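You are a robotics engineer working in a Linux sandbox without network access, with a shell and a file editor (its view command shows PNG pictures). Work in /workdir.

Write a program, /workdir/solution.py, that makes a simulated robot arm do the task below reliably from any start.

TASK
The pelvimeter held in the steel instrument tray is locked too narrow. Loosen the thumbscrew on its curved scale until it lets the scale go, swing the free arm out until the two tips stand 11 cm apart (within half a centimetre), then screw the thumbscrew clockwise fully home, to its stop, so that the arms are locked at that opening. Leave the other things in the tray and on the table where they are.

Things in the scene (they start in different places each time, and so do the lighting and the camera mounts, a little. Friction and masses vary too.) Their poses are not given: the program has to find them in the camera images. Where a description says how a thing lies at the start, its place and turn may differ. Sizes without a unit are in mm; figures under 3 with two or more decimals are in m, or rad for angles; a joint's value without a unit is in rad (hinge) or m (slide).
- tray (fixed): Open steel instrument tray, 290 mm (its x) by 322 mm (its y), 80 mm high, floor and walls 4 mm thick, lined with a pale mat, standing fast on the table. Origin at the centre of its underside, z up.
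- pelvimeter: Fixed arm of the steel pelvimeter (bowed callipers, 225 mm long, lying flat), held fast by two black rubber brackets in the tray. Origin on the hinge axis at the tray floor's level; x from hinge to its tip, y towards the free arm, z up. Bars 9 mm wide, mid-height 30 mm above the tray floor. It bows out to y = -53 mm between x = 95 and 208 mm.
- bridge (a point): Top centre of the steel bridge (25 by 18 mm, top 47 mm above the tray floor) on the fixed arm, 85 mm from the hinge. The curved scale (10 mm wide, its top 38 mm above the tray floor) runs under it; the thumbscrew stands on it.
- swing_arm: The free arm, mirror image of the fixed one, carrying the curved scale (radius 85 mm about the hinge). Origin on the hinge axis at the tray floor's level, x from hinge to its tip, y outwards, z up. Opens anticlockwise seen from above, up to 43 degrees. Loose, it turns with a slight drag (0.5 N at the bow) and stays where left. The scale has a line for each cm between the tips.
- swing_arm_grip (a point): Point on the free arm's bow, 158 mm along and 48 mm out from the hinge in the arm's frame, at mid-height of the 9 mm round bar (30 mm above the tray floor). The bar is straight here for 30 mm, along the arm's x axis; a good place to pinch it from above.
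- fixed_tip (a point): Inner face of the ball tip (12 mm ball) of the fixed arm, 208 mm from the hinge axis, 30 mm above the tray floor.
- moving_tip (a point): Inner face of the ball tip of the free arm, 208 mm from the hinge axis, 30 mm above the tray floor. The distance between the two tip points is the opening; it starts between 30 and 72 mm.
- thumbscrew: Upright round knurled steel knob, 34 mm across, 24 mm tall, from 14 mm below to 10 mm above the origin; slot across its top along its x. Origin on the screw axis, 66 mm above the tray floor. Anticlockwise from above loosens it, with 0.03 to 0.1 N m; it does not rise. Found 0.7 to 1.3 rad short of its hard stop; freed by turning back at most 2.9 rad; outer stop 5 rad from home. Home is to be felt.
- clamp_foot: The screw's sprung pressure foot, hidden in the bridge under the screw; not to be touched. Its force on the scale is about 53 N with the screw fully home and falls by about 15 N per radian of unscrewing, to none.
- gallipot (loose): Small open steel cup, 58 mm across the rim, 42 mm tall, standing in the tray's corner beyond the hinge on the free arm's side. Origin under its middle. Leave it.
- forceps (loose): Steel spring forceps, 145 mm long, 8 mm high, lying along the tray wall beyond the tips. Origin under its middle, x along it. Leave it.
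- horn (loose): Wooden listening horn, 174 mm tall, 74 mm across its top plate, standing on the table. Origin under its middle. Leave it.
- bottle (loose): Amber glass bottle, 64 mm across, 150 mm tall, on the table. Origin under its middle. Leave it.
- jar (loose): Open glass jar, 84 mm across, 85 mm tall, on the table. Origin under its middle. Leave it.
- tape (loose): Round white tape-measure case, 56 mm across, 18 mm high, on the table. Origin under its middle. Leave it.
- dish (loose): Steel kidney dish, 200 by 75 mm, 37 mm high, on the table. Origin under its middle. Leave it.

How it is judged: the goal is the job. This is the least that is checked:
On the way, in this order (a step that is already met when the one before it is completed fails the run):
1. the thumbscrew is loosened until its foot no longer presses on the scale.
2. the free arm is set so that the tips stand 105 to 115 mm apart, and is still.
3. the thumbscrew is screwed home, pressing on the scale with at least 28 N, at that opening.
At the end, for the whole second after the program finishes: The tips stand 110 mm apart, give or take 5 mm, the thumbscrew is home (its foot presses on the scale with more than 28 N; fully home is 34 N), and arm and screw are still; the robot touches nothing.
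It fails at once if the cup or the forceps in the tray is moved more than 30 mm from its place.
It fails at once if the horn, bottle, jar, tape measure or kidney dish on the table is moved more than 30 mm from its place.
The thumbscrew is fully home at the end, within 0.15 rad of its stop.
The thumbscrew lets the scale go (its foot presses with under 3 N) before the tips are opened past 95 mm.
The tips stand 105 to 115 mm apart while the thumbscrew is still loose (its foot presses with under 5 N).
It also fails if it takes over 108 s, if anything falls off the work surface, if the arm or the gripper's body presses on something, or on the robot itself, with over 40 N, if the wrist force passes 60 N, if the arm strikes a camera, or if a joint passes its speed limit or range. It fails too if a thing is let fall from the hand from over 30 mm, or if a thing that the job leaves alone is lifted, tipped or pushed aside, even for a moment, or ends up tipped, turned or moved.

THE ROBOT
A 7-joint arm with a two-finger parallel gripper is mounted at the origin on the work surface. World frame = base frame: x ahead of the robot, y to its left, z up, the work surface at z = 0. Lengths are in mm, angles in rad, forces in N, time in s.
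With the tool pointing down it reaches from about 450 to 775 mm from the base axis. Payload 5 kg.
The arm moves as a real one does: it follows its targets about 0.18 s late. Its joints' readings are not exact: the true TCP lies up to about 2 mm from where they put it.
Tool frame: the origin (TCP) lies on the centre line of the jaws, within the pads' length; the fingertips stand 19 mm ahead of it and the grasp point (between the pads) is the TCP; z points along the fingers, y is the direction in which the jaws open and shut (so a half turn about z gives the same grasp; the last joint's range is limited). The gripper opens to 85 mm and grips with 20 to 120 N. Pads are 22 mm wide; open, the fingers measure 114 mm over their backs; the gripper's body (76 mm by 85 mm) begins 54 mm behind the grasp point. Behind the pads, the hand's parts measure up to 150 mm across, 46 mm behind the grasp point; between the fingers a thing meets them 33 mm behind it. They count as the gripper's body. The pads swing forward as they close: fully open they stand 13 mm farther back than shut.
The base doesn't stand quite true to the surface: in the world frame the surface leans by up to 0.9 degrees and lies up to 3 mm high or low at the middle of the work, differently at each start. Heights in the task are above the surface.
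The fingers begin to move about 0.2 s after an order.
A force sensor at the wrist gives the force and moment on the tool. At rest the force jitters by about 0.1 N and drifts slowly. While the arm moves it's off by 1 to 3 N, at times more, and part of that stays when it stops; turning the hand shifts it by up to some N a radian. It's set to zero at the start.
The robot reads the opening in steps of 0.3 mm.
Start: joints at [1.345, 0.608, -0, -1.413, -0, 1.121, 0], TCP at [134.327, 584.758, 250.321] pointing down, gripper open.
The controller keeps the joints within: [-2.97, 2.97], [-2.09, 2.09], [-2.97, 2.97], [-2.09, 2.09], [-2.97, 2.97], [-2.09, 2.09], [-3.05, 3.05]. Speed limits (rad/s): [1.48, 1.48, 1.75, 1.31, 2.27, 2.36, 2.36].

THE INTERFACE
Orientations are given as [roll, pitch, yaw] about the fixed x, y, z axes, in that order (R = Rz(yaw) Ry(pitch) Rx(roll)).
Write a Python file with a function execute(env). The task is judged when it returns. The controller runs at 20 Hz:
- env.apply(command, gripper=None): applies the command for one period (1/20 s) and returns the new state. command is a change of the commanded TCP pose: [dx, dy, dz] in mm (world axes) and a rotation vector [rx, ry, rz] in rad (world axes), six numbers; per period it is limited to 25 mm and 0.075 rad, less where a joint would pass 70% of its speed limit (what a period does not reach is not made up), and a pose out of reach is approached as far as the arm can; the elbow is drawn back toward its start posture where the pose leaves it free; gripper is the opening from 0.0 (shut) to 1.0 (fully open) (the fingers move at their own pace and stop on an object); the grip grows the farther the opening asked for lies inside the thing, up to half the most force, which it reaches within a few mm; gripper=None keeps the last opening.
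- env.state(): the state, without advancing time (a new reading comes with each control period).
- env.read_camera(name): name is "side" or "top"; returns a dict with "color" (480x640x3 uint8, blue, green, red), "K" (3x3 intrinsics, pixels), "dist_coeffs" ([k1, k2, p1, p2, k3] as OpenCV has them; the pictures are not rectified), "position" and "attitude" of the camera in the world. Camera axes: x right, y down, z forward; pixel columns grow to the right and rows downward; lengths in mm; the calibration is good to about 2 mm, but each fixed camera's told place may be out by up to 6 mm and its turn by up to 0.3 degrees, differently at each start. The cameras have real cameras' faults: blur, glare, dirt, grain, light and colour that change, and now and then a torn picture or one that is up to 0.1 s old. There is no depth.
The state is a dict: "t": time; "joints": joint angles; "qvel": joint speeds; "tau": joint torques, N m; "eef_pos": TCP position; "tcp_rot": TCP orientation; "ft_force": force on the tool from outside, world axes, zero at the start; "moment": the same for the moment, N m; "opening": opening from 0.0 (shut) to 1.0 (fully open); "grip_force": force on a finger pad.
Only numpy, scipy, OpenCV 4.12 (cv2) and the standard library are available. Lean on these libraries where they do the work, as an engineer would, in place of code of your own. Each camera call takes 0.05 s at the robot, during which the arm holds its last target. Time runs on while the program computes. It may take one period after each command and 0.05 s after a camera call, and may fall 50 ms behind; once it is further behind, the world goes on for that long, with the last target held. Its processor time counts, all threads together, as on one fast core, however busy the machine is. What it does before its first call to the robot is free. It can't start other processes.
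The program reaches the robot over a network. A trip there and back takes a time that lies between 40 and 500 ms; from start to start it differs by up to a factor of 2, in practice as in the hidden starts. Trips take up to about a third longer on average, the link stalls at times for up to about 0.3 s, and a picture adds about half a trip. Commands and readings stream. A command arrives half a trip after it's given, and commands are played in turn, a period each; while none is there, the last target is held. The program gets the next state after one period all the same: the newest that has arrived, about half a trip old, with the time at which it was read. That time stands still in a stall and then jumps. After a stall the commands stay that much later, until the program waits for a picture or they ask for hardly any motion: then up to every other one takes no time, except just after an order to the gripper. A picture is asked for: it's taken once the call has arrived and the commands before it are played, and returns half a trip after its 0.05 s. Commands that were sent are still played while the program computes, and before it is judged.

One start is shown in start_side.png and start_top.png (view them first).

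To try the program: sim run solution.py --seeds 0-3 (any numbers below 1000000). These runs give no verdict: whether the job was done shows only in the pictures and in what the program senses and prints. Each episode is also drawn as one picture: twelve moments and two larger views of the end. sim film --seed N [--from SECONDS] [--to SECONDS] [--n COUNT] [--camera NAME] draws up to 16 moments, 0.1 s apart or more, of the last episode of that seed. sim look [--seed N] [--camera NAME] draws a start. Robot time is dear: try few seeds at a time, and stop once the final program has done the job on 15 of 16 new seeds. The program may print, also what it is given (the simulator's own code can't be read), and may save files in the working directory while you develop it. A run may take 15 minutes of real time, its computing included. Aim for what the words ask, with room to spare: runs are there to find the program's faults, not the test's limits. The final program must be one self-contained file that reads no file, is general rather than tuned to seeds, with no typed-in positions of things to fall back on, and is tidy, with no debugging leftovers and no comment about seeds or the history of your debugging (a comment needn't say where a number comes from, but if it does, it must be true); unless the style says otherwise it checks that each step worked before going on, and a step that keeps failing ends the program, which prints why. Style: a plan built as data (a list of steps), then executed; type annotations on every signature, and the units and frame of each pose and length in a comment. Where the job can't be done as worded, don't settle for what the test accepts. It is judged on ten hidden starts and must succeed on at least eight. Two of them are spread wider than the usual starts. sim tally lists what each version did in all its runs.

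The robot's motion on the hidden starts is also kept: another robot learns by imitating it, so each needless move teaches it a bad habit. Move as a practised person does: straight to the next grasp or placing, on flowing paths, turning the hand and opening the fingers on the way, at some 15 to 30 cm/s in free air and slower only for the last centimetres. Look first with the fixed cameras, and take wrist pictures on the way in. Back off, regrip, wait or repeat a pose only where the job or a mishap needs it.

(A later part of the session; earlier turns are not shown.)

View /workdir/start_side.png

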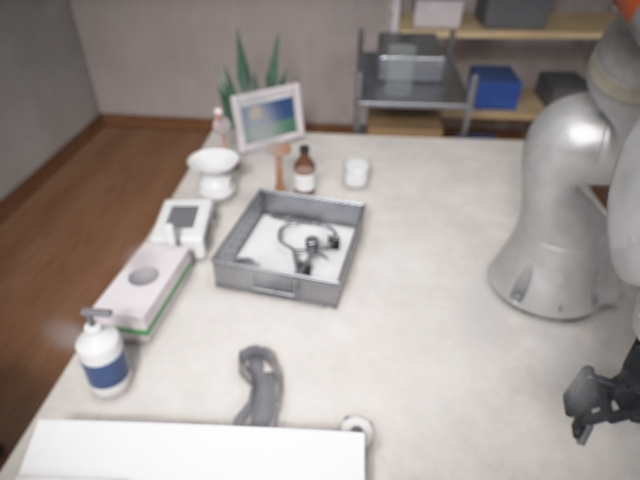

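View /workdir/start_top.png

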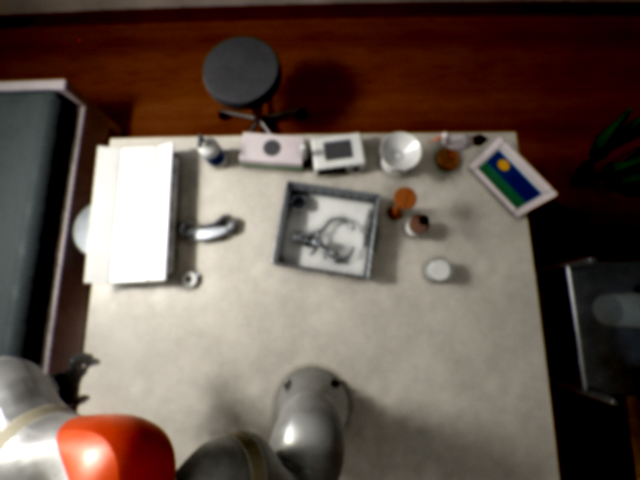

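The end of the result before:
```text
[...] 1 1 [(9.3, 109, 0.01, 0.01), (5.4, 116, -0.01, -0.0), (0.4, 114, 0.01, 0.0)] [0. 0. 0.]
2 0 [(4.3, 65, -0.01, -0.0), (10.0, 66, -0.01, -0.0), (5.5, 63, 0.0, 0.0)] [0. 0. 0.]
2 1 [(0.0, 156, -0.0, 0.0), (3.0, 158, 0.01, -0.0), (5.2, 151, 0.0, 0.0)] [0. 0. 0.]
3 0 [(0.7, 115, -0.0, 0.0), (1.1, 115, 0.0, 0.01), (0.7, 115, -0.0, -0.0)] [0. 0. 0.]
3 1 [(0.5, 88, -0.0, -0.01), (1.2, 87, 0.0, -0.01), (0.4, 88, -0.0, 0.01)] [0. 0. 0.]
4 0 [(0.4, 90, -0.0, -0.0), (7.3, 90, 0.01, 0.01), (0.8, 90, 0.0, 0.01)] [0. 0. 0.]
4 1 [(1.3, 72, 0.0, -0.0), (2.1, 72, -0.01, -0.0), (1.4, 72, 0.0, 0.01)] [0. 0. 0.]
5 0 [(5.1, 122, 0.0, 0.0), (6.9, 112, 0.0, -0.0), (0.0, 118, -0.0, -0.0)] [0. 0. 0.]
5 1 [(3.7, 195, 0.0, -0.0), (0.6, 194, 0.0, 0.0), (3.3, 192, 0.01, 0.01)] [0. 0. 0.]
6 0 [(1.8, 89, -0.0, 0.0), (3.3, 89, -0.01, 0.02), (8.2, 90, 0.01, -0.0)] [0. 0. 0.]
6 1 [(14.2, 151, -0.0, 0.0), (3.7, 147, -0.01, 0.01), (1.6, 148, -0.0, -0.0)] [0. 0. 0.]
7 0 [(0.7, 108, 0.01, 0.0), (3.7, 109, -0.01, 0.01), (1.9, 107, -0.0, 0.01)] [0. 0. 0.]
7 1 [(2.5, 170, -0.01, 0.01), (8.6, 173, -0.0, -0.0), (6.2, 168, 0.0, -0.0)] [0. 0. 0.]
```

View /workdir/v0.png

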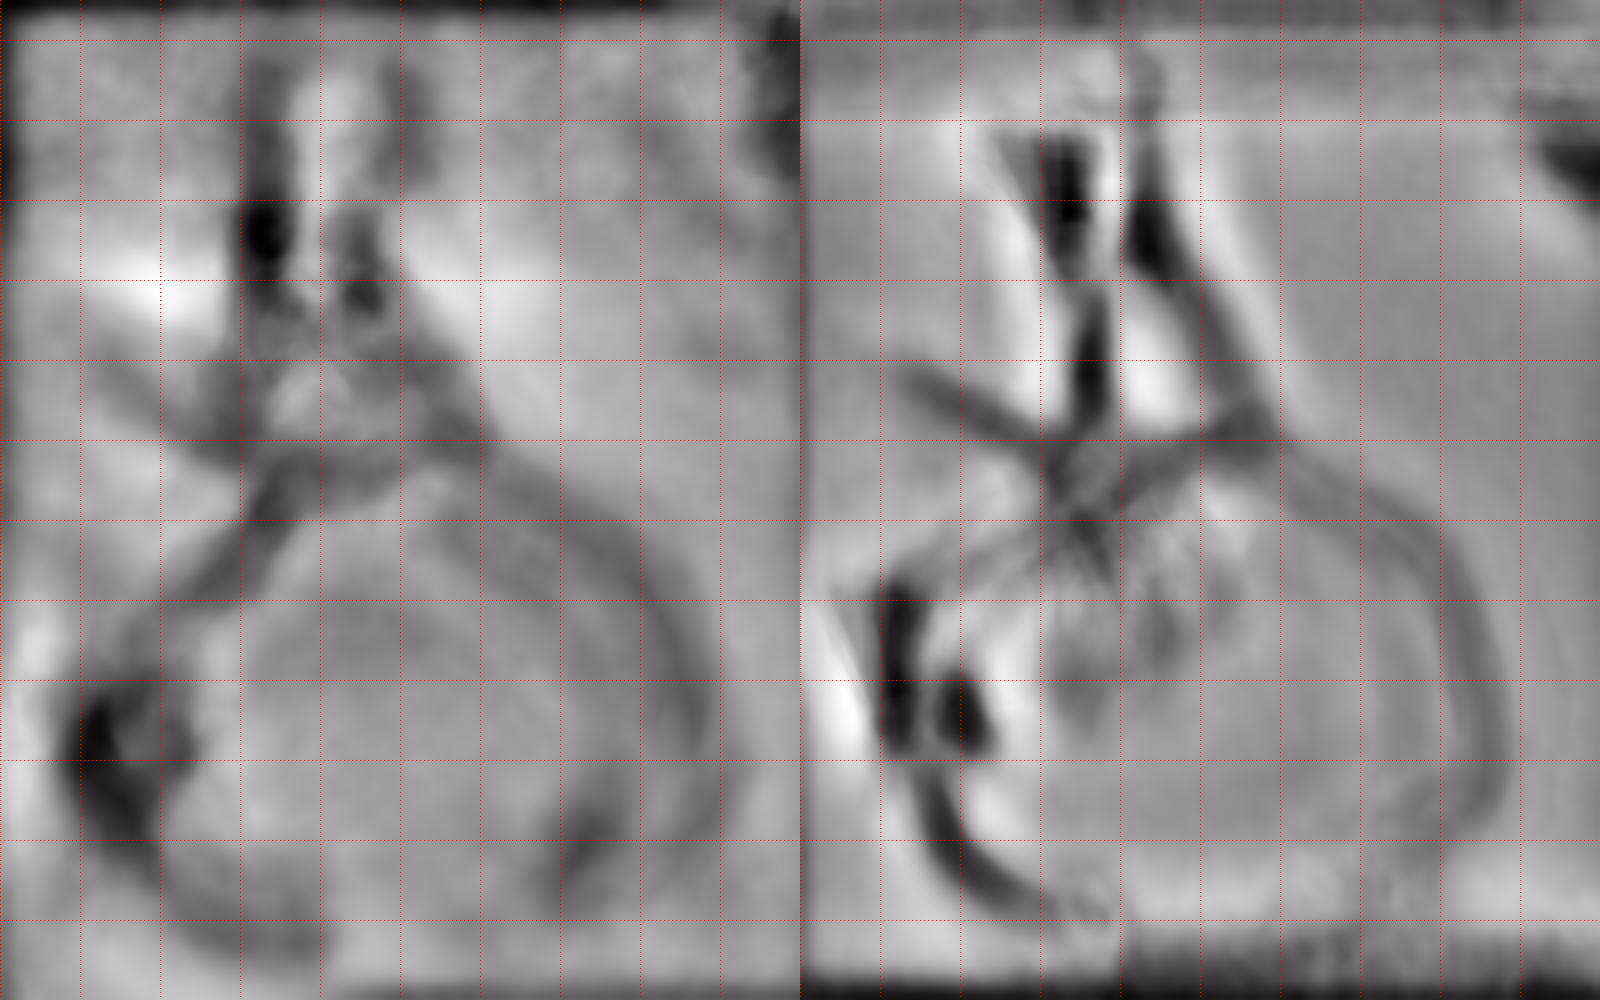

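```bash
cd /workdir; cat > yaw.py <<'E'
from tray1 import *
T=pickle.load(open('trays.pkl','rb'))
def wall_angles(c,p):
    eye=toL(p,c['position']); out=[]
    g=cv2.GaussianBlur(c['g'],(0,0),0.6)
    for ax,(h,o) in enumerate([(W,L),(L,W)]):
      for sg in(-1,1):
        k=80/eye[2]; foot=sg*h+(eye[ax]-sg*h)*k
        d=np.arange(min(foot,sg*h)-14,max(foot,sg*h)+14,1.); sh=eye[1-ax]*k
        t=np.arange(max(-o,-o*(1-k)+sh)+8,min(o,o*(1-k)+sh)-8,2.)
        P=np.zeros((len(d),len(t),3));P[...,ax]=d[:,None];P[...,1-ax]=t;P[...,2]=80
        uv=proj(c,toW(p,P)).astype(np.float32)
        im=map_coordinates(g,[uv[...,1],uv[...,0]],order=3,prefilter=False)
        gr=np.gradient(im,axis=0); gr=np.tanh(gr/0.04)
        F=np.fft.rfft(gr*np.hanning(len(d))[:,None]**.5,256,axis=0); w=2*np.pi*np.fft.rfftfreq(256)[:60];F=F[:60]*w[:,None]**PW
        A=np.radians(np.arange(-3,3.01,.04))
        S=(np.abs((F[None]*np.exp(1j*A[:,None,None]*w[None,:,None]*(t-t.mean()))).sum(2))**2).sum(1)
        j=S.argmax(); a=A[j]*(1 if ax==1 else -1)
        out.append(np.degrees(a+p[2]))
    return np.array(out)
import sys
for PW in (0,0.5,1):
  Rr=[]
  for k in range(32):
    cams=load(k); m=(T[k][0][2]+T[k][1][2])/2
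    a=np.r_[tuple(wall_angles(c,[*T[k][i][:2],m]) for i,c in enumerate(cams))]; a=np.r_[a,np.degrees([T[k][0][2],T[k][1][2]])]
    Rr.append(a-np.median(a[:8]))
    if PW==.5: print(k,np.round(Rr[-1],2))
  print(PW,np.round(np.mean(Rr,0),2),np.round(np.std(Rr,0),2))
E
python3 yaw.py
```

```text
0 [-0.42  1.14  0.29 -0.33 -0.1   0.04 -0.08 -0.02 -0.15 -0.15] [0.79 0.89 1.06 0.81 0.35 0.4  0.62 0.49 0.48 0.31]
0 [-0.88  0.56 -0.12  1.   -0.04  0.04 -0.04  0.6  -0.49 -0.23]
1 [-0.66  0.14  1.34 -3.1  -0.34 -0.14  1.26  0.46 -0.6   0.4 ]
2 [ 0.02  1.66 -1.5  -0.1  -0.02 -0.14  0.66  0.42  0.06 -0.18]
3 [-2.2   1.52  0.4   0.4  -0.2   0.2  -1.36 -0.76  0.18 -0.9 ]
4 [-1.26  1.14 -0.06 -0.82 -0.26  0.14  0.06  0.14 -1.04 -0.04]
5 [-0.46  0.18 -0.86 -0.74  0.38 -0.18  0.54  0.5  -0.18 -0.26]
6 [-0.18  1.22  0.46  0.14 -0.1  -0.14 -1.26  0.1  -0.17 -0.03]
7 [-0.42  1.58  0.3   0.22 -0.14 -0.3  -0.06  0.06 -0.28 -0.08]
8 [-1.36 -0.    0.    0.68 -0.32 -0.16  0.12  0.   -0.11 -0.21]
9 [ 0.36 -0.12  0.56 -1.44 -0.64 -0.52  0.96  0.12 -0.34 -0.46]
10 [-0.86  1.7   1.5  -0.74 -0.42 -0.3   0.3   0.3  -0.86 -0.22]
11 [-0.7   2.82 -0.46  0.02  1.02  0.5  -0.3  -0.02 -0.24  0.2 ]
12 [ 0.28  0.04 -1.8  -0.4   0.56  0.68 -0.52 -0.04 -1.1   0.22]
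13 [ 0.02  0.78 -0.82 -0.78 -0.02 -0.46  0.5   0.46 -0.47 -0.21]
14 [ 0.96  0.64  1.08 -0.44 -0.76 -0.44  0.44 -0.68  0.18 -0.34]
15 [ 0.38  0.7  -0.14 -0.02  0.02 -0.38  0.3  -0.22  0.22  0.06]
16 [ 0.76  0.16 -0.88 -0.4  -0.32 -0.08  0.12  0.08 -0.28 -0.2 ]
17 [-0.06  1.5   0.06 -0.46  0.26  0.46 -1.06 -0.22 -0.21 -0.31]
18 [ 0.78  0.3   2.14 -1.18 -0.06  0.06 -0.26 -0.62  0.62 -1.06]
19 [-0.3   0.98  1.1  -0.46 -0.42 -0.02  0.02  0.02 -0.32 -0.2 ]
20 [-0.28  2.16 -0.08  0.08  0.24  1.24 -1.   -0.88  0.34  0.22]
21 [-0.78  0.26 -0.06 -0.58 -0.02  0.18  0.14  0.02 -0.47 -0.05]
22 [-0.58  0.98 -0.46  0.46 -0.1  -0.1   0.1   1.34 -0.41  0.21]
23 [-0.86  0.22  0.06 -0.22  0.42  0.74 -0.06 -0.06 -0.67  0.31]
24 [-0.04 -0.04  1.    0.24  0.04  0.04 -0.6  -0.28  0.64 -0.08]
25 [ 0.82  0.46  1.62 -1.1  -0.82 -0.22  0.1  -0.1  -0.12 -0.4 ]
26 [-0.58  1.5   0.54 -0.38 -0.02  0.3   0.02 -0.06  0.02 -0.06]
27 [-0.1   1.5   0.78  0.22 -0.22  0.1  -0.66 -0.3   0.62 -0.18]
28 [-0.18  0.82  0.22  1.54 -0.14  0.14 -0.82 -0.46  0.48 -0.28]
29 [-0.82  1.86  0.78 -0.22 -0.38 -0.06  0.06  0.18  0.7   0.06]
30 [ 0.7   0.3   1.3  -0.58 -0.3   0.34 -0.66 -0.78  0.28  0.16]
31 [-0.88  1.24  0.04 -0.04  0.16  0.52 -0.24 -0.56 -0.38 -0.1 ]
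0.5 [-0.29  0.9   0.25 -0.29 -0.09  0.06 -0.1  -0.04 -0.14 -0.13] [0.7  0.72 0.88 0.8  0.37 0.38 0.6  0.46 0.47 0.3 ]
1 [-0.19  0.68  0.23 -0.26 -0.07  0.09 -0.1  -0.05 -0.12 -0.11] [0.62 0.58 0.76 0.78 0.42 0.38 0.61 0.45 0.46 0.3 ]
```

```bash
cd /workdir; cat > pel.py <<'E'
from tray1 import *
T=pickle.load(open('trays.pkl','rb'))
ARM=np.array([(10,2),(60,7),(95,9),(118,28),(143,48),(173,48),(192,38),(203,22),(208,6)],float)
def rot(P,a): c,s=np.cos(a),np.sin(a); return P@np.array([[c,s],[-s,c]])
def dens(P,st=3.):
    s=np.r_[0,np.cumsum(np.linalg.norm(np.diff(P,axis=0),axis=1))];u=np.arange(0,s[-1],st)
    Q=np.stack([np.interp(u,s,P[:,i]) for i in(0,1)],1);t=np.gradient(Q,axis=0);t/=np.linalg.norm(t,axis=1)[:,None]
    return Q,t[:,::-1]*[-1,1]
def model(th,ARM=ARM):
    a=np.linspace(th-0.8,th,20)
    parts=[dens(ARM*[1,-1]),dens(rot(ARM,th)),dens(85*np.c_[np.cos(a),np.sin(a)])]
    return [np.vstack(x) for x in zip(*parts)]
g=np.arange(-170,170,1.)
def hess(c,p):
    X,Y=np.meshgrid(g,g)
    uv=proj(c,toW([p[0],p[1],p[2]-np.pi/2],np.stack([X,Y,X*0+34],-1))).astype(np.float32)
    im=cv2.remap(c['g'],uv[...,0],uv[...,1],cv2.INTER_CUBIC); s=cv2.GaussianBlur(im,(0,0),3)
    gy,gx=np.gradient(s); H=np.stack([np.gradient(gx,axis=1),np.gradient(gx,axis=0),np.gradient(gy,axis=0)],-1)
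    m=np.sqrt(H[...,0]**2+2*H[...,1]**2+H[...,2]**2)
    return H/(m+np.median(m)*2)[...,None],im
def score(H,x,ARM=ARM):
    P,N=model(x[3],ARM);P=rot(P,x[2])+x[:2];N=rot(N,x[2])
    uv=(P+170)
    h=[map_coordinates(H[...,i],[uv[:,1],uv[:,0]],order=1) for i in range(3)]
    return (h[0]*N[:,0]**2+2*h[1]*N[:,0]*N[:,1]+h[2]*N[:,1]**2).mean()
if __name__=='__main__':
  A=[[],[]];Xs=[];Hs=[]
  for k in range(32):
    cams=load(k);HH=[hess(c,T[k][i]) for i,c in enumerate(cams)]
    ths=np.radians(np.arange(6,23,.25)); S=np.array([[score(H,np.array([-105,-40,0,t])) for t in ths] for H,_ in HH])
    th=ths[S.sum(0).argmax()]
    r=minimize(lambda x:-sum(score(H,x*[1,1,.01,.01]) for H,_ in HH),[-105,-40,0,th*100],method='Powell')
    x=r.x*[1,1,.01,.01];Xs.append(x);Hs.append([h for h,_ in HH])
    print(k,np.round(np.degrees([*ths[S.argmax(1)],th]),1),np.round(S.max(1),2),np.round(x*[1,1,57.3,57.3],1),round(-r.fun,2))
    X,Y=np.meshgrid(np.arange(-20,230,.2),np.arange(80,-80,-.2)); P=(rot(np.stack([X,Y],-1),th)+[-105,-40]+170).astype(np.float32)
    for i in(0,1):
        im=cv2.remap(HH[i][1],P[...,0],P[...,1],cv2.INTER_CUBIC);im=cv2.GaussianBlur(im,(0,0),4)-cv2.GaussianBlur(im,(0,0),35); A[i].append(np.tanh(im/im.std()))
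  print(np.mean(Xs,0)*[1,1,57.3,57.3],np.std(Xs,0)*[1,1,57.3,57.3])
  o=[]
  for a in A:
    im=cv2.cvtColor(cv2.normalize(np.mean(a,0),None,0,255,cv2.NORM_MINMAX).astype(np.uint8),cv2.COLOR_GRAY2BGR)
    im[::100,::4]=(0,0,255);im[::4,::100]=(0,0,255)
    cv2.polylines(im,[np.int32((ARM-[-20,80])*[5,-5])],False,(0,255,0));o.append(im)
  cv2.imwrite('v0.png',np.vstack(o))
E
python3 pel.py
```

View /workdir/v0.png

```text
0 [17.  17.5 17.2] [0.21 0.21] [-100.1  -31.4   -5.2   19.9] 0.6
1 [20.  10.5 20.2] [0.25 0.08] [-1.005e+02 -3.540e+01  1.000e-01  1.920e+01] 0.34
2 [14.  17.8 14.8] [0.2  0.29] [-104.8  -36.1    0.2   13.1] 0.5
3 [8.5 8.2 8.2] [0.19 0.22] [-98.4 -45.9   0.5  11.8] 0.7
4 [10.8 15.5 15.8] [0.06 0.32] [-112.4  -47.1   -1.1   16.9] 0.45
5 [ 9.  10.8 10.2] [0.27 0.23] [-108.4  -45.5    1.2   11.1] 0.57
6 [22. 22. 22.] [0.14 0.26] [-102.6  -46.5    6.7   17.9] 0.64
7 [14.8 12.8 13. ] [-0.02  0.36] [-110.6  -46.6    1.3   13.6] 0.57
8 [17.2 18.  17.8] [0.07 0.31] [-1.02e+02 -4.06e+01 -1.00e-01  1.83e+01] 0.4
9 [16.5 15.5 16. ] [0.07 0.16] [-97.5 -49.1   3.8  16.7] 0.55
10 [13.8 14.8 14.5] [0.26 0.37] [-106.5  -47.3    2.1   14.9] 0.79
11 [ 6. 20. 20.] [0.06 0.03] [-78.3 -38.5  -4.3  20.9] 0.21
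12 [14.3 15.5 15.2] [0.24 0.25] [-103.7  -44.4    1.1   16.3] 0.55
13 [13.2  8.2  8.5] [0.07 0.13] [-110.8  -35.1   -1.     7.3] 0.27
14 [14.8 17.  15.8] [0.23 0.31] [-99.8 -41.   -2.4  19. ] 0.71
15 [17.8 13.8 14.8] [0.3  0.14] [-105.4  -48.8    0.3   17.4] 0.42
16 [19.8 16.5 16.8] [0.06 0.19] [-104.9  -37.9    1.1   14.8] 0.3
17 [ 6.  12.5 12.2] [0.14 0.25] [-107.2  -45.9   -1.8   16.4] 0.4
18 [20.  22.2 21.5] [0.13 0.16] [-99.9 -51.6   5.9  21. ] 0.46
19 [15.  12.5 13. ] [0.01 0.33] [-110.5  -39.3   -1.9   13.7] 0.49
20 [ 6.5 13.5 13.8] [0.09 0.35] [-102.7  -42.9   -0.8   16.3] 0.45
21 [18.2 16.2 16.2] [0.   0.25] [-113.   -49.     1.3   16.9] 0.57
22 [10.2 15.  12.8] [0.02 0.22] [-93.8 -29.   -2.3  12.2] 0.5
23 [15.5 16.8 16.5] [0.15 0.34] [-104.9  -44.3    2.5   15.8] 0.52
24 [ 8.2 15.5 15.5] [0.   0.32] [-107.9  -46.5   -0.2   18.1] 0.44
25 [7.8 8.8 8.5] [0.08 0.29] [-98.4 -44.3   0.7  10.1] 0.55
26 [18.2 19.2 19. ] [0.16 0.21] [-101.5  -46.7    3.8   17.6] 0.5
27 [22.5 20.2 20.5] [0.04 0.25] [-109.4  -49.7    1.3   21.9] 0.45
28 [12.2 10.2 10.5] [0.06 0.22] [-109.1  -45.2   -0.2   12.7] 0.4
29 [10.2  8.   8.8] [0.14 0.12] [-99.3 -51.2   6.3   7.5] 0.58
30 [17.  19.  18.5] [0.09 0.19] [-96.5 -47.    0.4  20.8] 0.51
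31 [ 7.3 13.2 13.5] [-0.02 -0.01] [-90.5 -44.6   0.7  17.6] 0.36
[-102.85016663  -43.57711692    0.62600902   15.86174976] [6.97848867 5.56198927 2.64018754 3.68450599]
```

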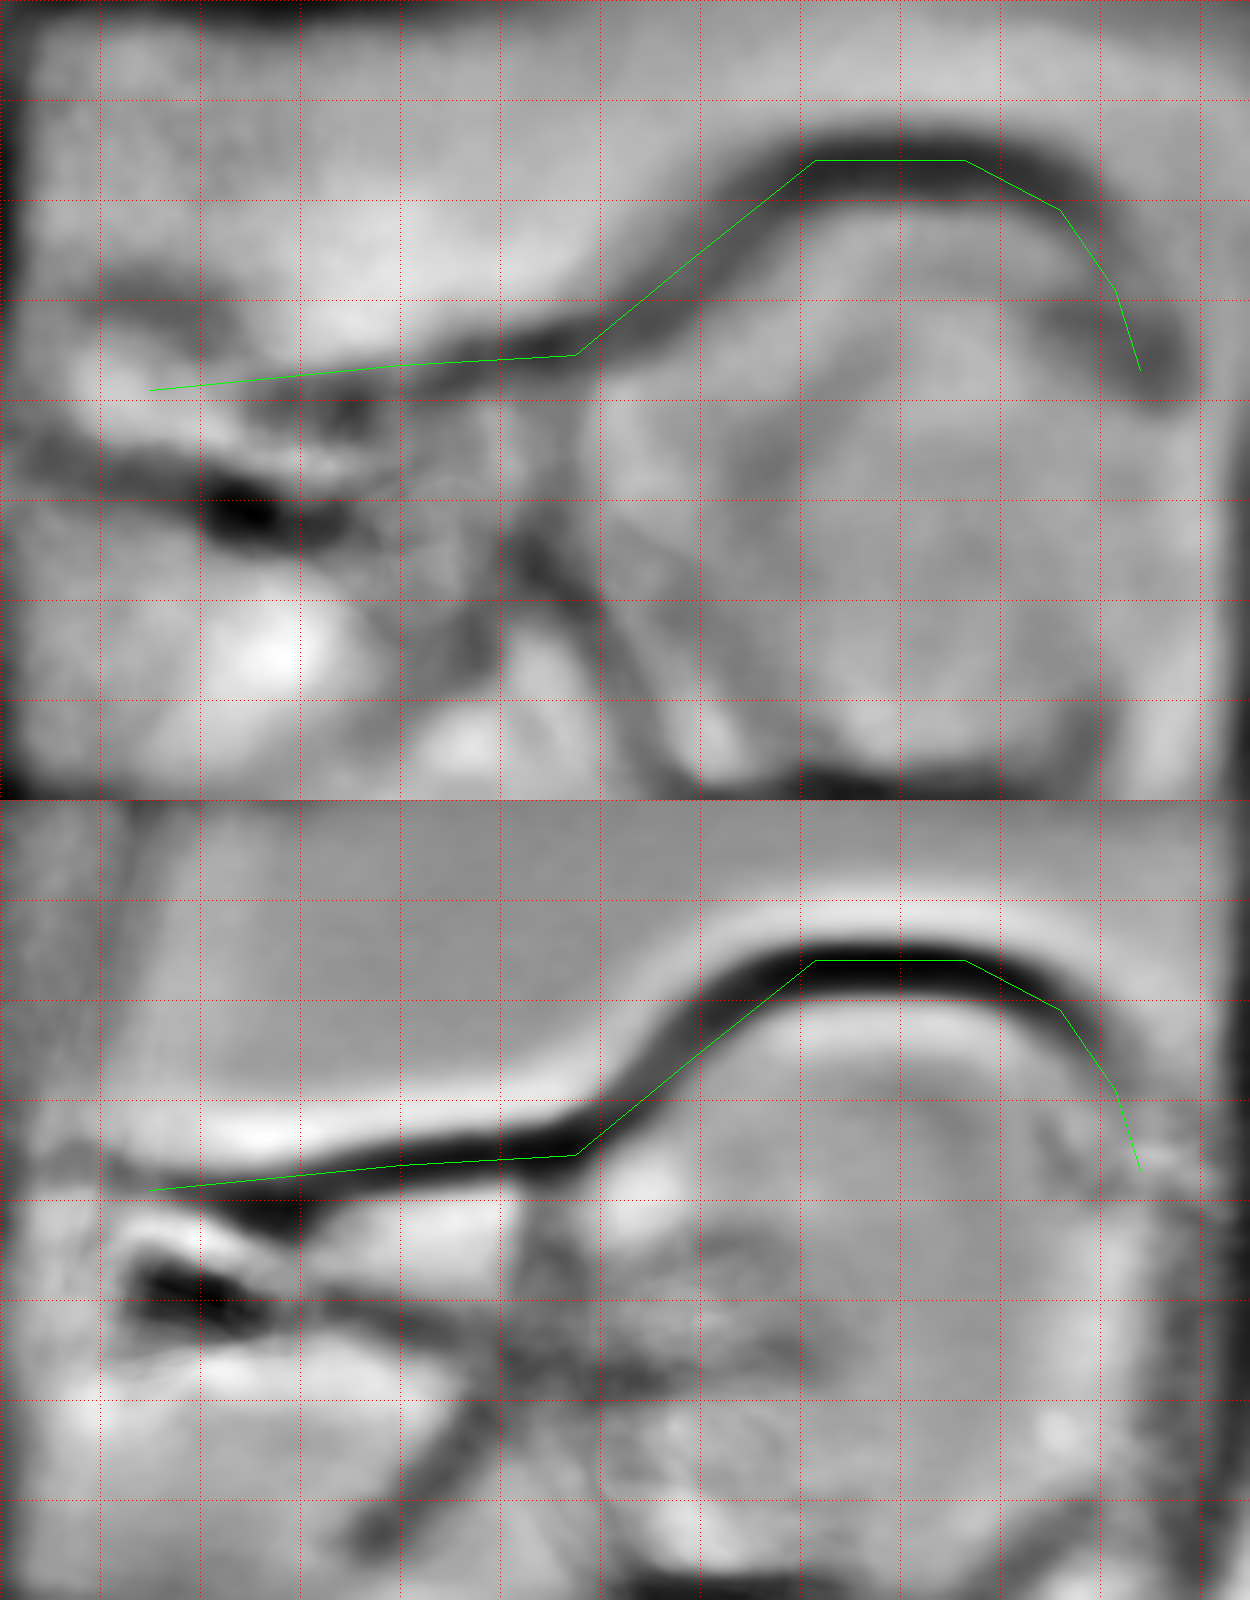

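```bash
cd /workdir; cat > ov.py <<'E'
from pel import *
rows=[]
for i in (0,1):
  r=[]
  for k in (0,6,10,18,29):
    c=load(k)[i]; _,im=hess(c,T[k][i]); im=np.exp(im);lo,hi=np.percentile(im[40:300,40:300],[.5,99.5])
    im=cv2.cvtColor(np.clip((cv2.resize(im,None,fx=2,fy=2,interpolation=cv2.INTER_CUBIC)-lo)/(hi-lo)*255,0,255).astype(np.uint8),8)
    P=dens(ARM*[1,-1],5)[0]+[-105,-40]
    for p in P: cv2.circle(im,np.int32((p+170)*2),1,(0,0,255),-1)
    cv2.rectangle(im,((170-161)*2,(170-145)*2),((170+161)*2,(170+145)*2),(0,255,0))
    r.append(im[:560,60:640].transpose(1,0,2)[:,:400])
  rows.append(np.hstack(r))
cv2.imwrite('v0.png',np.vstack(rows))
E
python3 ov.py
```

View /workdir/v0.png

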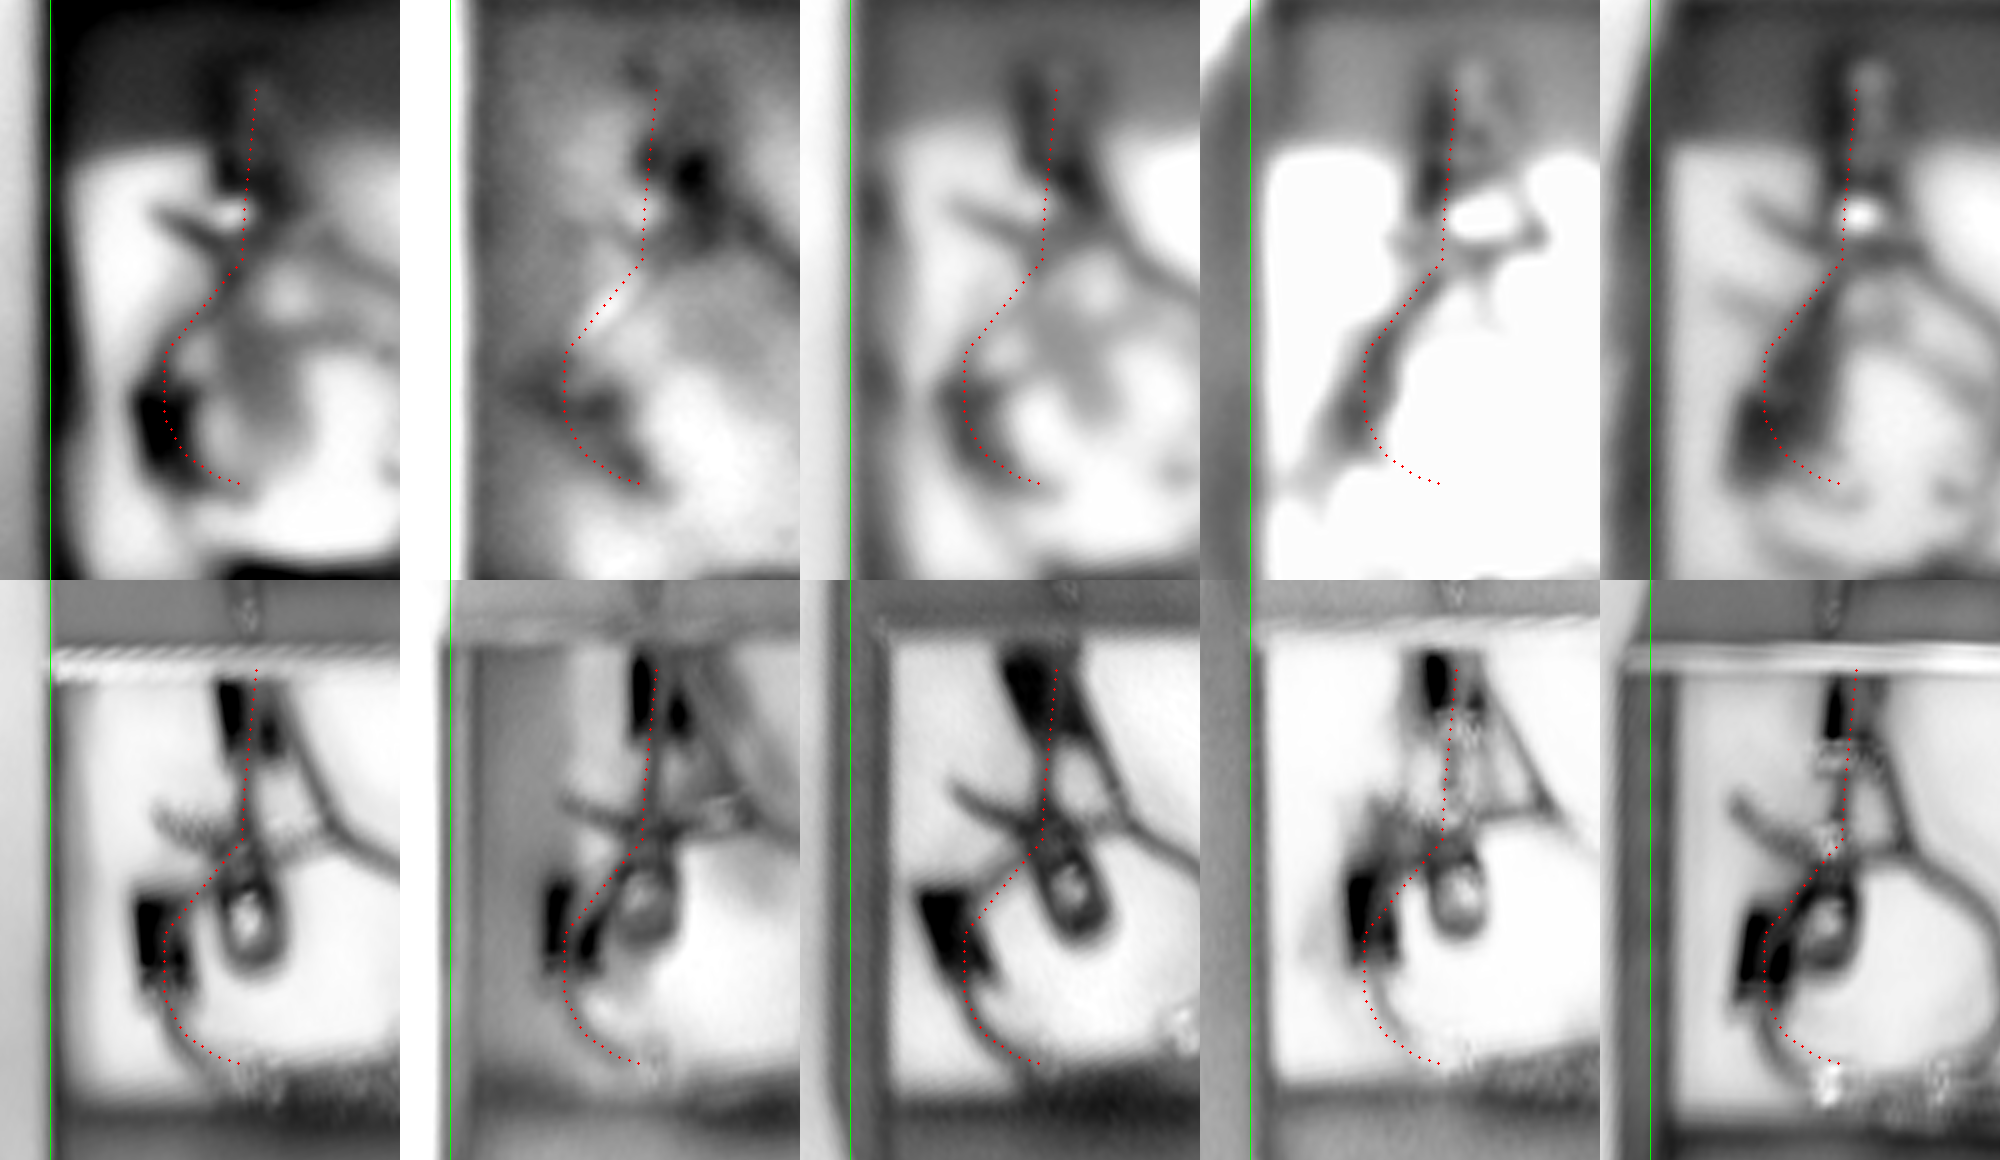

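```bash
cd /workdir; cat > ov2.py <<'E'
from pel import *
rows=[]
for i in (0,1):
  r=[]
  for k in (0,6,10,18,29,11,31,1):
    c=load(k)[i]; p=T[k][i];u,v=proj(c,[p[0],p[1],40]).astype(int); w=(65,90)[i]; s=250/w
    im=cv2.resize(c['color'][v-w:v+w,u-w:u+w],(500,500),interpolation=cv2.INTER_CUBIC)
    for P,n,kind in edges(c,p):
      for q in proj(c,toW(p,P))[::3]: cv2.circle(im,np.int32(np.round((q-[u-w,v-w]+.5)*s-.5)),1,(0,0,255),-1)
    r.append(im)
  rows+=[np.hstack(r[:4]),np.hstack(r[4:])]
cv2.imwrite('v0.png',np.vstack(rows))
E
python3 ov2.py
```

View /workdir/v0.png

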